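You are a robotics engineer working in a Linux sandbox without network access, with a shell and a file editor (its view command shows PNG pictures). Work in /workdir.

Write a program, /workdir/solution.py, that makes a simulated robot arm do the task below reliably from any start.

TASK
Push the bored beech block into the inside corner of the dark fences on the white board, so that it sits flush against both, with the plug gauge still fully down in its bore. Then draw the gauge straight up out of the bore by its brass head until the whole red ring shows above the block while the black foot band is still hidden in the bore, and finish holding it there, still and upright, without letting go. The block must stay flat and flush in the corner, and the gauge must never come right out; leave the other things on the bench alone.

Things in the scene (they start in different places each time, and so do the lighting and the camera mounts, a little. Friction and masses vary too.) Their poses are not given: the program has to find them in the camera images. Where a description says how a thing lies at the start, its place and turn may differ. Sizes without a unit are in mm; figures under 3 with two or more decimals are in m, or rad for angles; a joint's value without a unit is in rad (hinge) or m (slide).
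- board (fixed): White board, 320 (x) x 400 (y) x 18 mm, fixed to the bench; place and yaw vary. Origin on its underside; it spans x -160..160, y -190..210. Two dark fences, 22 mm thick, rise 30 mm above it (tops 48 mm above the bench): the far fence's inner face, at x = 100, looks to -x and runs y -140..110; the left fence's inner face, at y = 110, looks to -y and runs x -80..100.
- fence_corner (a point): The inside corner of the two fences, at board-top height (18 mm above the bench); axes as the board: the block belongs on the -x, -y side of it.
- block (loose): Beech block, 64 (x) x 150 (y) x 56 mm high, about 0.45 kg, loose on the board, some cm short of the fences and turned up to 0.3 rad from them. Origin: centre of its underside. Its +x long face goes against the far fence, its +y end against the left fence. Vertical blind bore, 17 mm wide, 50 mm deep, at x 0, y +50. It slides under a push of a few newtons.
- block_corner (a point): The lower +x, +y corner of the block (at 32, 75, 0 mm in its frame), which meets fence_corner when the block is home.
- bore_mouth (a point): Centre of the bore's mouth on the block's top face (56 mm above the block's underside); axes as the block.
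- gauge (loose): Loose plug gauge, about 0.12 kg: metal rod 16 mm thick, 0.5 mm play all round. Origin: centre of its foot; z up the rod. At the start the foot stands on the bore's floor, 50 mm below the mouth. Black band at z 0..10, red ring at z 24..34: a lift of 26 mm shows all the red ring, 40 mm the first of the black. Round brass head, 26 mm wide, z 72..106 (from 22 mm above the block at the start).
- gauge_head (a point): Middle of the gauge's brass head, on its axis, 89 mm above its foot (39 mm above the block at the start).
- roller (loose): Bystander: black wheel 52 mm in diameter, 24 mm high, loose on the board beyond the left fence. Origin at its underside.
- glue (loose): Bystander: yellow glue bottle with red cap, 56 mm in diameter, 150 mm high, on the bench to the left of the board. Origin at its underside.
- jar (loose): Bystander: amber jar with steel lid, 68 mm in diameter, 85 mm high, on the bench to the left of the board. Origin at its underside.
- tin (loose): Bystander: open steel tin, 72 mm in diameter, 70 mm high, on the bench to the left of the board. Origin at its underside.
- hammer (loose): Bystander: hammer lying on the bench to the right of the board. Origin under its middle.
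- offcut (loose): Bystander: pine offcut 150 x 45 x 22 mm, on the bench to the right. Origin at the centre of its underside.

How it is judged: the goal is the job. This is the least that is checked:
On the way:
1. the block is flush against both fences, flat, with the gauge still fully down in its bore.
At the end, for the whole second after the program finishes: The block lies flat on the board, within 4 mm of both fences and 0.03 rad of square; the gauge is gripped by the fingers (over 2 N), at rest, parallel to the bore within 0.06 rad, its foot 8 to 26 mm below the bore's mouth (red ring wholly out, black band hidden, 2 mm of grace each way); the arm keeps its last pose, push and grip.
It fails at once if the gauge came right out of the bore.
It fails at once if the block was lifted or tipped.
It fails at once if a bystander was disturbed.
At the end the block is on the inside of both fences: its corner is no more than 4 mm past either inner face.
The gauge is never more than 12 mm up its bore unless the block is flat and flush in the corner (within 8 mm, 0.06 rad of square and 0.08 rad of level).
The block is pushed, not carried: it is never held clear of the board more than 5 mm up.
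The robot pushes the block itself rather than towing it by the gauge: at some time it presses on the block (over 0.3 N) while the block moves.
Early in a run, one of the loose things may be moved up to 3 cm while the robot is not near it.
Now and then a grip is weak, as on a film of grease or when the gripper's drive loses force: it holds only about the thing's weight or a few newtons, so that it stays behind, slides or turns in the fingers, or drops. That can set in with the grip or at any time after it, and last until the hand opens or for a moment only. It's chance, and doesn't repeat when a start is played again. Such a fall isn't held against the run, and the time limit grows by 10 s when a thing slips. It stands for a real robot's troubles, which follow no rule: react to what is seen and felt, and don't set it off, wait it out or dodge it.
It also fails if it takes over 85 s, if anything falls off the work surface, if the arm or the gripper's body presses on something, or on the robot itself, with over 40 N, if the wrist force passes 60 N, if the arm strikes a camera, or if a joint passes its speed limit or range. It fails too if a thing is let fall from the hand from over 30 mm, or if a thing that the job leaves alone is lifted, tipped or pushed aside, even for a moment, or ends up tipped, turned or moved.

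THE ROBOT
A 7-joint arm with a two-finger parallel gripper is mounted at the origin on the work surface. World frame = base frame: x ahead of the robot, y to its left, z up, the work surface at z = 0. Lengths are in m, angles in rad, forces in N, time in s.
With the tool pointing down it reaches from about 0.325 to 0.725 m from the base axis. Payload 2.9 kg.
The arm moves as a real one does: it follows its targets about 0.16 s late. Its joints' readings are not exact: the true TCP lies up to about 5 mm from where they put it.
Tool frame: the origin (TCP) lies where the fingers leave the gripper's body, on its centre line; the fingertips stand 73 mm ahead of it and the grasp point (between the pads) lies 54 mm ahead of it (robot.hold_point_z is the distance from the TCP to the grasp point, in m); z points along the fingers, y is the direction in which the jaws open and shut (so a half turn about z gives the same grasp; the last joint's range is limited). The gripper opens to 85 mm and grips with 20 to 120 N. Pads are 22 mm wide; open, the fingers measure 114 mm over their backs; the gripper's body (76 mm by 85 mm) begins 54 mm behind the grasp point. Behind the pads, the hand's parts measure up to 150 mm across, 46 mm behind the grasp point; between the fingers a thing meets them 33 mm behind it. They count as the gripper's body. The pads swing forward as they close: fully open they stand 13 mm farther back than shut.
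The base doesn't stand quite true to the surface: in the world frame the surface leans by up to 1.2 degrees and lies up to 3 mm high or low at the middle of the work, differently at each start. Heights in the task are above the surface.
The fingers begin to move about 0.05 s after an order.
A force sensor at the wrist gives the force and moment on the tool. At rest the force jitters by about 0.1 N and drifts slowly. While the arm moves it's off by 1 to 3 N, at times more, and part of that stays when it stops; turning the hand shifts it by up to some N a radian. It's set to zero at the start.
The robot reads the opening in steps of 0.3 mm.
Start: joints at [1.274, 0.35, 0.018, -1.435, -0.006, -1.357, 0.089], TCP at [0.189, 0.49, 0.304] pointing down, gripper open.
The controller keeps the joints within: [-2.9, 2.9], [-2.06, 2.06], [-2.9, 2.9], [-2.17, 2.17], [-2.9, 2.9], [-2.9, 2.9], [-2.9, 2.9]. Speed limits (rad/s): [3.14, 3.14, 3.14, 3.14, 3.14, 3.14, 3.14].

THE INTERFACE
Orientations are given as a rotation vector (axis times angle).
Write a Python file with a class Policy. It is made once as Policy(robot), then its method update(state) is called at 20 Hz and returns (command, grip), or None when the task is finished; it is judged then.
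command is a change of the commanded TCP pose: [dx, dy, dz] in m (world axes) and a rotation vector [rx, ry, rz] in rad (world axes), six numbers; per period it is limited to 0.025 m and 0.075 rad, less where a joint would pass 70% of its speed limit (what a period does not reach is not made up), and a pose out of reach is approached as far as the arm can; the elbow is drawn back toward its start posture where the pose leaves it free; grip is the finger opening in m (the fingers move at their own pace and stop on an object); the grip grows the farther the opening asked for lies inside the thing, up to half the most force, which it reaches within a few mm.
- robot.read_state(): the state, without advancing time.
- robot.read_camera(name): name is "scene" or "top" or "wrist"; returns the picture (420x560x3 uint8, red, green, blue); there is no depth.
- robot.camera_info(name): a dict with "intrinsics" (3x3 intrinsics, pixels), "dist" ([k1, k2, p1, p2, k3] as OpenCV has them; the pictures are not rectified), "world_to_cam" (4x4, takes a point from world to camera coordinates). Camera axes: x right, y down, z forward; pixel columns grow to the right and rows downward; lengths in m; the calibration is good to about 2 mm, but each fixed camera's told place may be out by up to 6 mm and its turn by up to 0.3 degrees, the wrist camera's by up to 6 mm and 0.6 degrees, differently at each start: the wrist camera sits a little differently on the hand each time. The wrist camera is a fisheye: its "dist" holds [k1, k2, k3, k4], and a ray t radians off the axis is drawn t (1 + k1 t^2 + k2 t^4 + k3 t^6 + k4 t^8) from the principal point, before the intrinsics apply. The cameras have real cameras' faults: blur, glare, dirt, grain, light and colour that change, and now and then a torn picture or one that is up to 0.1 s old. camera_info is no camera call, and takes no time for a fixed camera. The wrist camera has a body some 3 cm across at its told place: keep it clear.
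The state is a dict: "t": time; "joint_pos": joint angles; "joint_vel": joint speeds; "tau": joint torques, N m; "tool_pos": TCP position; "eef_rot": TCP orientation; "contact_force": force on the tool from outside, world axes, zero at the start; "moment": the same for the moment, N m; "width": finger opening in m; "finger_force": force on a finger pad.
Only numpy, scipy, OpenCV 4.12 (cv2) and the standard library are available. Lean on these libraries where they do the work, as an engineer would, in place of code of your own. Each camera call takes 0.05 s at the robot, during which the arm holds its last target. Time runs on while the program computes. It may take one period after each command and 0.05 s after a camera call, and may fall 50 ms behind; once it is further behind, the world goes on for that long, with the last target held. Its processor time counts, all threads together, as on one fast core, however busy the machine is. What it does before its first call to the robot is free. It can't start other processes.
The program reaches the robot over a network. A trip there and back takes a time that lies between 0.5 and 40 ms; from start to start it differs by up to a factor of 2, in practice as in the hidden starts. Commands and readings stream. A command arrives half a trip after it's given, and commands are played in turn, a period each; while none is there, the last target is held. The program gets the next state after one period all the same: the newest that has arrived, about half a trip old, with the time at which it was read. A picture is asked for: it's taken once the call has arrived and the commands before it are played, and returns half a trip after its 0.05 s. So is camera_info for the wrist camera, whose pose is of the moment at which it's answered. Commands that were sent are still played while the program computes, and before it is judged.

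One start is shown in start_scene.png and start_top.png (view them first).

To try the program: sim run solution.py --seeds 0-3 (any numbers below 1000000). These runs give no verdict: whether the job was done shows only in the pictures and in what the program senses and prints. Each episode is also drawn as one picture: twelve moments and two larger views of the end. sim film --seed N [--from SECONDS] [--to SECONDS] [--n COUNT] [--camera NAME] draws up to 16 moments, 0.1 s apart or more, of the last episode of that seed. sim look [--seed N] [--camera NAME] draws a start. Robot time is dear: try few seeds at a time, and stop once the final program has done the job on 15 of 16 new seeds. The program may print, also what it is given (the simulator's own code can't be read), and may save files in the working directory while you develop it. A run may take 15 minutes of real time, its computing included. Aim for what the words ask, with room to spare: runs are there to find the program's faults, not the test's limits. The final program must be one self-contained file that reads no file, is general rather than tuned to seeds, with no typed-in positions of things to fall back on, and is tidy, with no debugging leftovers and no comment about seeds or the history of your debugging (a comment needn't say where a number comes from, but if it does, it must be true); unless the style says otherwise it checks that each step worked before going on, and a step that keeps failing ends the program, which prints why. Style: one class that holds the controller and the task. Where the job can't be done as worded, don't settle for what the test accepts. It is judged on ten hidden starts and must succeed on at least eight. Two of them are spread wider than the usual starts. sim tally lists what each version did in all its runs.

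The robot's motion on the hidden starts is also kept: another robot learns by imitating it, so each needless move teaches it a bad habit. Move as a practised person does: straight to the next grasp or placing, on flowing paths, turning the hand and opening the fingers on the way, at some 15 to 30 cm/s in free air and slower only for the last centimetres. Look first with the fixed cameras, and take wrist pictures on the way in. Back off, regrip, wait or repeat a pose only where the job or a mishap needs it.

```bash
cd /workdir; ls -la; sim --help; nproc; python3 -c "import cv2,scipy,numpy;print(cv2.__version__,scipy.__version__,numpy.__version__)"
```

View /workdir/start_scene.png

View /workdir/start_top.png

```text
total 816
drwxr-xr-x  3 agent agent   4096 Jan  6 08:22 .
drwxr-xr-x 23 root  root    4096 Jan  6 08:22 ..
drwxr-xr-x  2 agent agent   4096 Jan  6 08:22 pics
-rw-r--r--  1 agent agent 440689 Jan  1  1970 start_scene.png
-rw-r--r--  1 agent agent 380205 Jan  1  1970 start_top.png
usage: sim [-h] {run,look,film,tally} ...

positional arguments:
  {run,look,film,tally}

options:
  -h, --help            show this help message and exit
4
4.12.0 1.16.1 2.3.5
```

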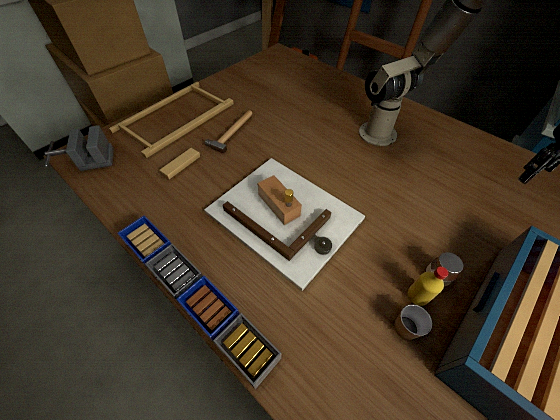

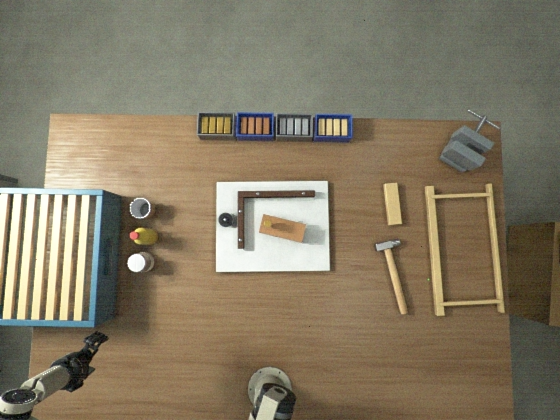

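```bash
cd /workdir; for c in run look film tally; do sim $c --help; done; ls pics; sim tally
```

```text
usage: sim run [-h] [--seeds SEEDS] [--film] program

positional arguments:
  program

options:
  -h, --help     show this help message and exit
  --seeds SEEDS
  --film
usage: sim look [-h] [--seed SEED] [--camera CAMERA]

options:
  -h, --help       show this help message and exit
  --seed SEED
  --camera CAMERA
usage: sim film [-h] [--seed SEED] [--from START] [--to STOP] [--n N]
                [--camera CAMERA]

options:
  -h, --help       show this help message and exit
  --seed SEED
  --from START
  --to STOP
  --n N
  --camera CAMERA
usage: sim tally [-h] [program]

positional arguments:
  program

options:
  -h, --help  show this help message and exit
no runs yet
```

```bash
cd /workdir; mkdir -p d; cat > probe0.py <<'E'
import numpy as np, pickle, time, os
class Policy:
    def __init__(s, robot):
        s.r=robot
    def update(s, st):
        d={'st':st}
        for c in ('scene','top','wrist'):
            d[c]=[s.r.read_camera(c) for i in range(2)]; d[c+'_i']=s.r.camera_info(c)
        n=len([f for f in os.listdir('d') if f.startswith('p0_')])
        pickle.dump(d,open('d/p0_%d.pkl'%n,'wb'))
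        if n==0:
            print(st, [a for a in dir(s.r) if not a.startswith('_')], s.r.hold_point_z)
            for c in ('scene','top','wrist'): print(c,d[c+'_i'])
        return None
E
time sim run probe0.py --seeds 0-11; ls d pics
```

```text
seed 0: ran (1.64 s)
  peaks (forces smoothed over 0.04 s; joint_speed as a share of its limit): {'wrist_N': 0.01, 'joint_speed': 0.0}
  printed:
    {'t': 0.0, 'joint_pos': array([ 1.27214405,  0.34980157,  0.02223965, -1.43475295, -0.00615525,
           -1.35547083,  0.09108295]), 'joint_vel': array([-0.00291928, -0.00217493, -0.00242107,  0.00023852,  0.000511  ,
            0.00496792,  0.0004732 ]), 'tau': array([-6.22148435e-02, -3.57779159e+01, -1.59233621e+00,  1.71612658e+01,
           -2.08054966e+00, -9.98800755e-02,  3.51908768e-03]), 'tool_pos': array([0.18794466, 0.49092691, 0.30361074]), 'eef_rot': array([-2.58806354e+00, -1.77683401e+00, -3.86750512e-04]), 'contact_force': array([0., 0., 0.]), 'moment': array([-0.00220189, -0.00142426, -0.00331199]), 'finger_force': 0.0, 'width': 0.08534599999999999} ['MotionError', 'camera_info', 'hold_point_z', 'read_camera', 'read_state'] 0.0539
    scene {'intrinsics': array([[294.62222222,   0.        , 279.5       ],
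           [  0.        , 294.62222222, 209.5       ],
           [  0.        ,   0.        ,   1.        ]]), 'dist': array([ 0.003 , -0.0001,  0.    ,  0.    ,  0.    ]), 'world_to_cam': array([[-0.68998995,  0.72363556,  0.01629248,  0.40070444],
           [ 0.56568526,  0.55315301, -0.61157333, -0.27837407],
           [-0.45156844, -0.41276303, -0.79101999,  1.20979126],
           [ 0.        ,  0.        ,  0.        ,  1.        ]])}
    top {'intrinsics': array([[339.99875,   0.     , 275.39625],
           [  0.     , 339.955  , 213.56875],
           [  0.     ,   0.     ,   1.     ]]), 'dist': array([-0.04981,  0.05189, -0.00034,  0.00079, -0.01515]), 'world_to_cam': array([[-0.00735481, -0.99993281, -0.00896051, -0.00828608],
           [-0.99713475,  0.00800829, -0.07522078,  0.60456575],
           [ 0.07528748,  0.00838161, -0.99712664,  1.19013664],
           [ 0.        ,  0.        ,  0.        ,  1.        ]])}
    wrist {'intrinsics': array([[366.8875,   0.    , 279.5   ],
           [  0.    , 366.625 , 209.5   ],
           [  0.    ,   0.    ,   1.    ]]), 'dist': array([-0.012,  0.   ,  0.   ,  0.   ]), 'world_to_cam': array([[ 0.93313149, -0.35953081, -0.0017941 ,  0.00408202],
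           [-0.34657654, -0.90081503,  0.2615664 ,  0.47330628],
           [-0.09565733, -0.24345405, -0.96518382,  0.51583348],
           [ 0.        ,  0.        ,  0.        ,  1.        ]])}
seed 1: ran (1.64 s)
  peaks (forces smoothed over 0.04 s; joint_speed as a share of its limit): {'wrist_N': 0.87, 'joint_speed': 0.01}
seed 2: ran (1.64 s)
  peaks (forces smoothed over 0.04 s; joint_speed as a share of its limit): {'wrist_N': 0.01, 'joint_speed': 0.0}
seed 3: ran (1.63 s)
  peaks (forces smoothed over 0.04 s; joint_speed as a share of its limit): {'wrist_N': 0.26, 'joint_speed': 0.0}
seed 4: ran (1.63 s)
  peaks (forces smoothed over 0.04 s; joint_speed as a share of its limit): {'wrist_N': 0.38, 'joint_speed': 0.0}
seed 5: ran (1.63 s)
  peaks (forces smoothed over 0.04 s; joint_speed as a share of its limit): {'wrist_N': 0.01, 'joint_speed': 0.0}
seed 6: ran (1.63 s)
  peaks (forces smoothed over 0.04 s; joint_speed as a share of its limit): {'wrist_N': 0.87, 'joint_speed': 0.01}
seed 7: ran (1.65 s)
  peaks (forces smoothed over 0.04 s; joint_speed as a share of its limit): {'wrist_N': 0.07, 'joint_speed': 0.0}
seed 8: ran (1.63 s)
  peaks (forces smoothed over 0.04 s; joint_speed as a share of its limit): {'wrist_N': 0.99, 'joint_speed': 0.0}
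seed 9: ran (1.66 s)
  peaks (forces smoothed over 0.04 s; joint_speed as a share of its limit): {'wrist_N': 0.47, 'joint_speed': 0.0}
seed 10: ran (1.66 s)
  peaks (forces smoothed over 0.04 s; joint_speed as a share of its limit): {'wrist_N': 0.37, 'joint_speed': 0.01}
seed 11: ran (1.64 s)
  peaks (forces smoothed over 0.04 s; joint_speed as a share of its limit): {'wrist_N': 0.15, 'joint_speed': 0.0}
12 run
d:
p0_0.pkl
p0_1.pkl
p0_10.pkl
p0_11.pkl
p0_2.pkl
p0_3.pkl
p0_4.pkl
p0_5.pkl
p0_6.pkl
p0_7.pkl
p0_8.pkl
p0_9.pkl

pics:

real	0m14.248s
user	0m0.020s
sys	0m0.009s
```

```bash
cd /workdir; ls -R /workdir | head -50; cat > v.py <<'E'
import pickle,cv2,numpy as np
def proj(i,P):
    T=i['world_to_cam'];return cv2.projectPoints(np.array(P,float).reshape(-1,3),cv2.Rodrigues(T[:3,:3])[0],T[:3,3],i['intrinsics'],i['dist'])[0].reshape(-1,2)
for c in ('top','scene'):
    ims=[]
    for n in range(12):
        d=pickle.load(open(f'd/p0_{n}.pkl','rb'))
        u,v=proj(d[c+'_i'],[.53,0,.02])[0].astype(int)
        ims.append(cv2.resize(d[c][0][v-75:v+75,u-100:u+100],None,fx=2.5,fy=2.5,interpolation=cv2.INTER_CUBIC))
        T=np.linalg.inv(d[c+'_i']['world_to_cam']);print(c,T[:3,3])
    cv2.imwrite(f'd/{c}.png',np.vstack([np.hstack(ims[i:i+3]) for i in range(0,12,3)])[...,::-1])
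d=pickle.load(open(f'd/p0_0.pkl','rb'))
cv2.imwrite('d/w.png',d['wrist'][0][...,::-1])
from scipy.spatial.transform import Rotation as R
for n in range(5):
    d=pickle.load(open(f'd/p0_{n}.pkl','rb'))
    H=np.eye(4);H[:3,:3]=R.from_rotvec(d['st']['eef_rot']).as_matrix();H[:3,3]=d['st']['tool_pos']
    print(np.round(np.linalg.inv(H)@np.linalg.inv(d['wrist_i']['world_to_cam']),4))
print(H)
E
python3 v.py
```

View /workdir/d/top.png

View /workdir/d/scene.png

View /workdir/d/w.png

```text
/workdir:
d
pics
probe0.py
start_scene.png
start_top.png

/workdir/d:
p0_0.pkl
p0_1.pkl
p0_10.pkl
p0_11.pkl
p0_2.pkl
p0_3.pkl
p0_4.pkl
p0_5.pkl
p0_6.pkl
p0_7.pkl
p0_8.pkl
p0_9.pkl

/workdir/pics:
top [ 0.51317019 -0.02310231  1.23211861]
top [ 0.49478828 -0.00588033  1.25282494]
top [ 5.01191959e-01 -1.10197660e-04  1.25740517e+00]
top [0.5150919  0.00224116 1.25259853]
top [ 0.51164397 -0.00703171  1.25640437]
top [ 0.55074085 -0.01817026  1.24644145]
top [ 0.50657783 -0.00920877  1.24026086]
top [ 0.48188074 -0.02803193  1.23422384]
top [0.53435164 0.01139884 1.24782018]
top [0.52248756 0.00945917 1.25557514]
top [ 0.54926461 -0.01622856  1.2619169 ]
top [0.49241448 0.00130603 1.25778085]
scene [0.9802577  0.36337658 0.78019444]
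scene [0.9833423  0.35835634 0.76825452]
scene [0.99600678 0.36901759 0.76443392]
scene [0.99531576 0.34917106 0.72962158]
scene [1.00410811 0.39042766 0.75747694]
scene [0.99284552 0.36184507 0.76458975]
scene [0.98670258 0.34599687 0.76599391]
scene [0.96535291 0.34454554 0.74632166]
scene [1.01705772 0.37178161 0.73096359]
scene [0.99748863 0.38436431 0.73737409]
scene [0.99379039 0.37127608 0.75683888]
scene [0.9688283  0.39342287 0.75626967]
[[-3.000e-04 -9.648e-01 -2.630e-01  6.620e-02]
 [ 1.000e+00 -2.000e-04 -1.000e-04 -2.400e-03]
 [ 0.000e+00 -2.630e-01  9.648e-01 -7.040e-02]
 [ 0.000e+00  0.000e+00  0.000e+00  1.000e+00]]
[[-5.000e-04 -9.648e-01 -2.631e-01  6.620e-02]
 [ 1.000e+00 -4.000e-04 -2.000e-04 -2.300e-03]
 [ 1.000e-04 -2.631e-01  9.648e-01 -7.030e-02]
 [ 0.000e+00  0.000e+00  0.000e+00  1.000e+00]]
[[-3.000e-04 -9.648e-01 -2.631e-01  6.620e-02]
 [ 1.000e+00 -2.000e-04 -1.000e-04 -2.400e-03]
 [ 0.000e+00 -2.631e-01  9.648e-01 -7.030e-02]
 [ 0.000e+00  0.000e+00  0.000e+00  1.000e+00]]
[[ 1.000e-04 -9.648e-01 -2.628e-01  6.620e-02]
 [ 1.000e+00  2.000e-04 -1.000e-04 -2.600e-03]
 [ 2.000e-04 -2.628e-01  9.648e-01 -7.050e-02]
 [ 0.000e+00  0.000e+00  0.000e+00  1.000e+00]]
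[[-5.000e-04 -9.648e-01 -2.630e-01  6.620e-02]
 [ 1.000e+00 -5.000e-04 -2.000e-04 -2.200e-03]
 [ 0.000e+00 -2.630e-01  9.648e-01 -7.040e-02]
 [ 0.000e+00  0.000e+00  0.000e+00  1.000e+00]]
[[ 3.54542140e-01  9.35019283e-01 -6.22989867e-03  1.83713053e-01]
 [ 9.35040023e-01 -3.54535398e-01  2.19231530e-03  4.92052483e-01]
 [-1.58862520e-04 -6.60247276e-03 -9.99978191e-01  3.03343775e-01]
 [ 0.00000000e+00  0.00000000e+00  0.00000000e+00  1.00000000e+00]]
```

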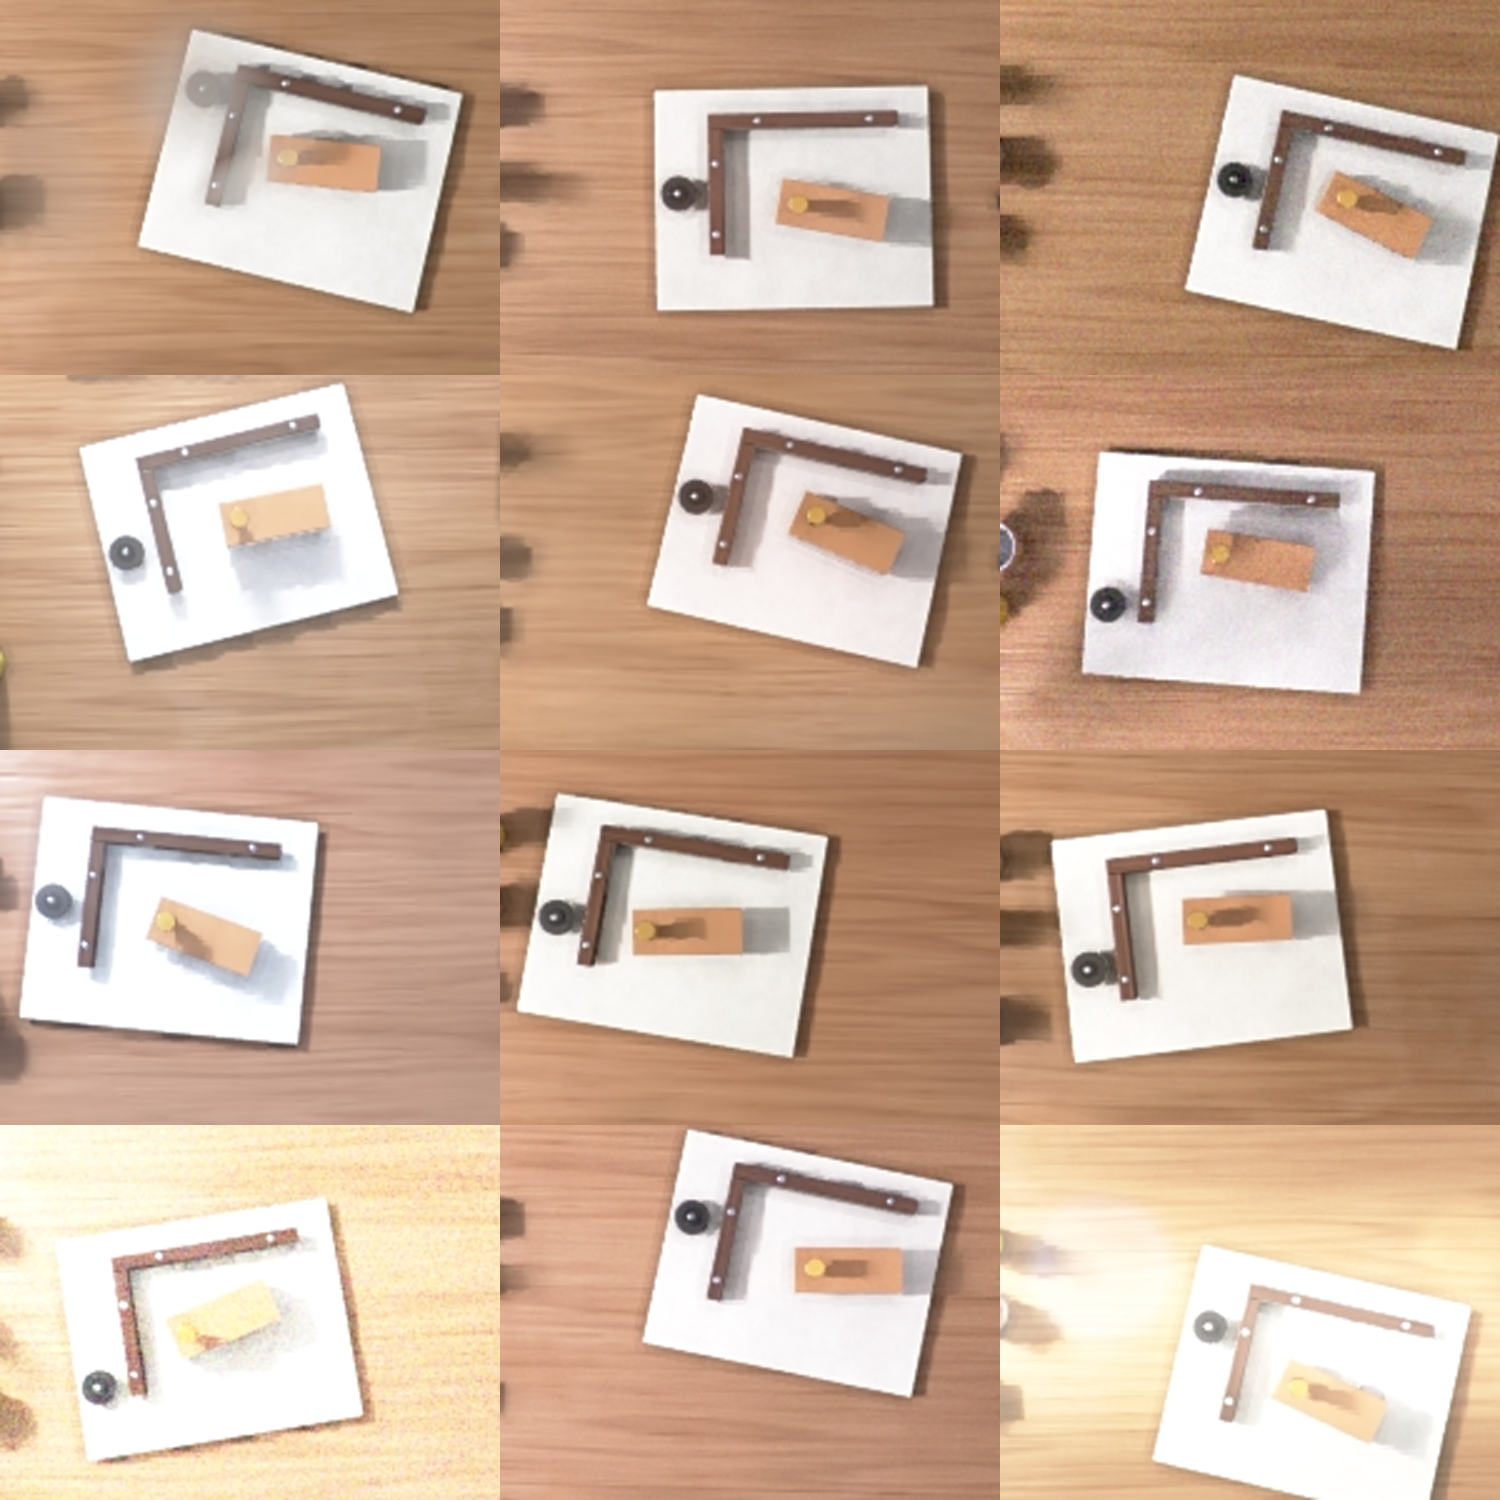

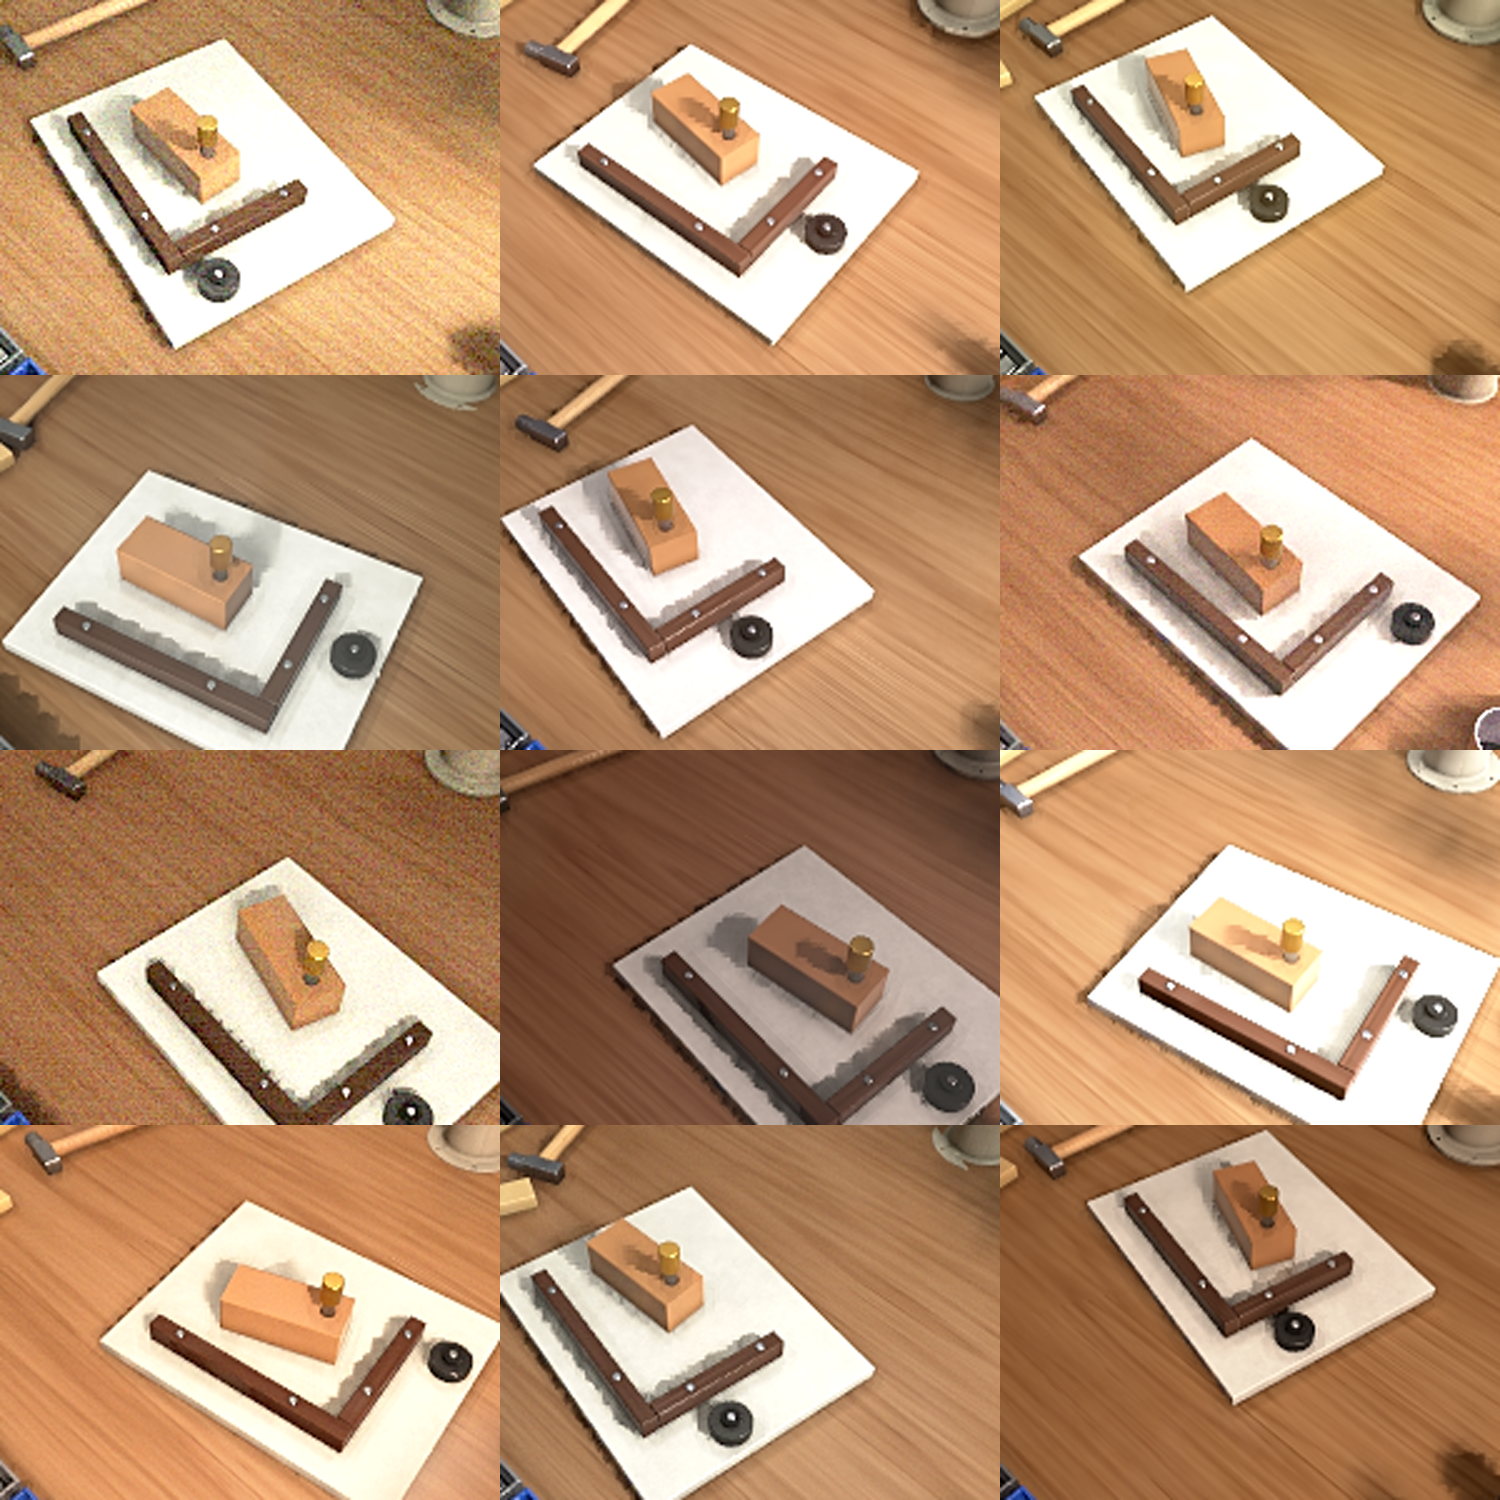

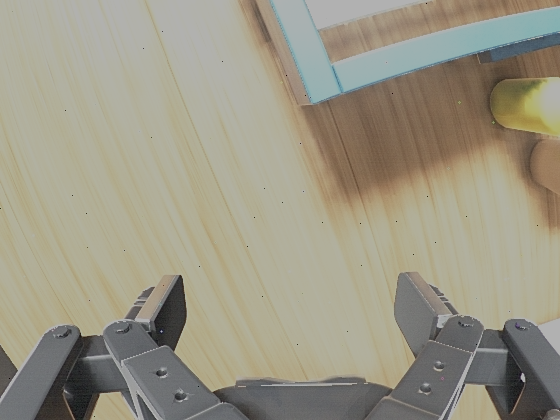

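```bash
cd /workdir; cat > v2.py <<'E'
import pickle,cv2,numpy as np
ims=[]
for n in range(12):
    d=pickle.load(open(f'd/p0_{n}.pkl','rb'))
    ims.append(d['wrist'][0][200:])
    print(d['wrist_i']['intrinsics'].ravel()[[0,2,4,5]],d['wrist_i']['dist'],d['st']['width'])
cv2.imwrite('d/w.png',np.vstack([np.hstack(ims[i:i+3]) for i in range(0,12,3)])[...,::-1])
cv2.imwrite('d/w2.png',np.vstack([cv2.resize(ims[i][30:,40:540],None,fx=3,fy=3,interpolation=cv2.INTER_CUBIC) for i in (1,4)])[...,::-1])
E
python3 v2.py
```

View /workdir/d/w.png

View /workdir/d/w2.png

```text
[366.8875 279.5    366.625  209.5   ] [-0.012  0.     0.     0.   ] 0.08534599999999999
[366.8875 279.5    366.625  209.5   ] [-0.012  0.     0.     0.   ] 0.08534599999999999
[366.8875 279.5    366.625  209.5   ] [-0.012  0.     0.     0.   ] 0.08534599999999999
[366.8875 279.5    366.625  209.5   ] [-0.012  0.     0.     0.   ] 0.08534599999999999
[366.8875 279.5    366.625  209.5   ] [-0.012  0.     0.     0.   ] 0.08534599999999999
[366.8875 279.5    366.625  209.5   ] [-0.012  0.     0.     0.   ] 0.08534599999999999
[366.8875 279.5    366.625  209.5   ] [-0.012  0.     0.     0.   ] 0.08534599999999999
[366.8875 279.5    366.625  209.5   ] [-0.012  0.     0.     0.   ] 0.08534599999999999
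[366.8875 279.5    366.625  209.5   ] [-0.012  0.     0.     0.   ] 0.08534599999999999
[366.8875 279.5    366.625  209.5   ] [-0.012  0.     0.     0.   ] 0.08534599999999999
[366.8875 279.5    366.625  209.5   ] [-0.012  0.     0.     0.   ] 0.08534599999999999
[366.8875 279.5    366.625  209.5   ] [-0.012  0.     0.     0.   ] 0.08534599999999999
```

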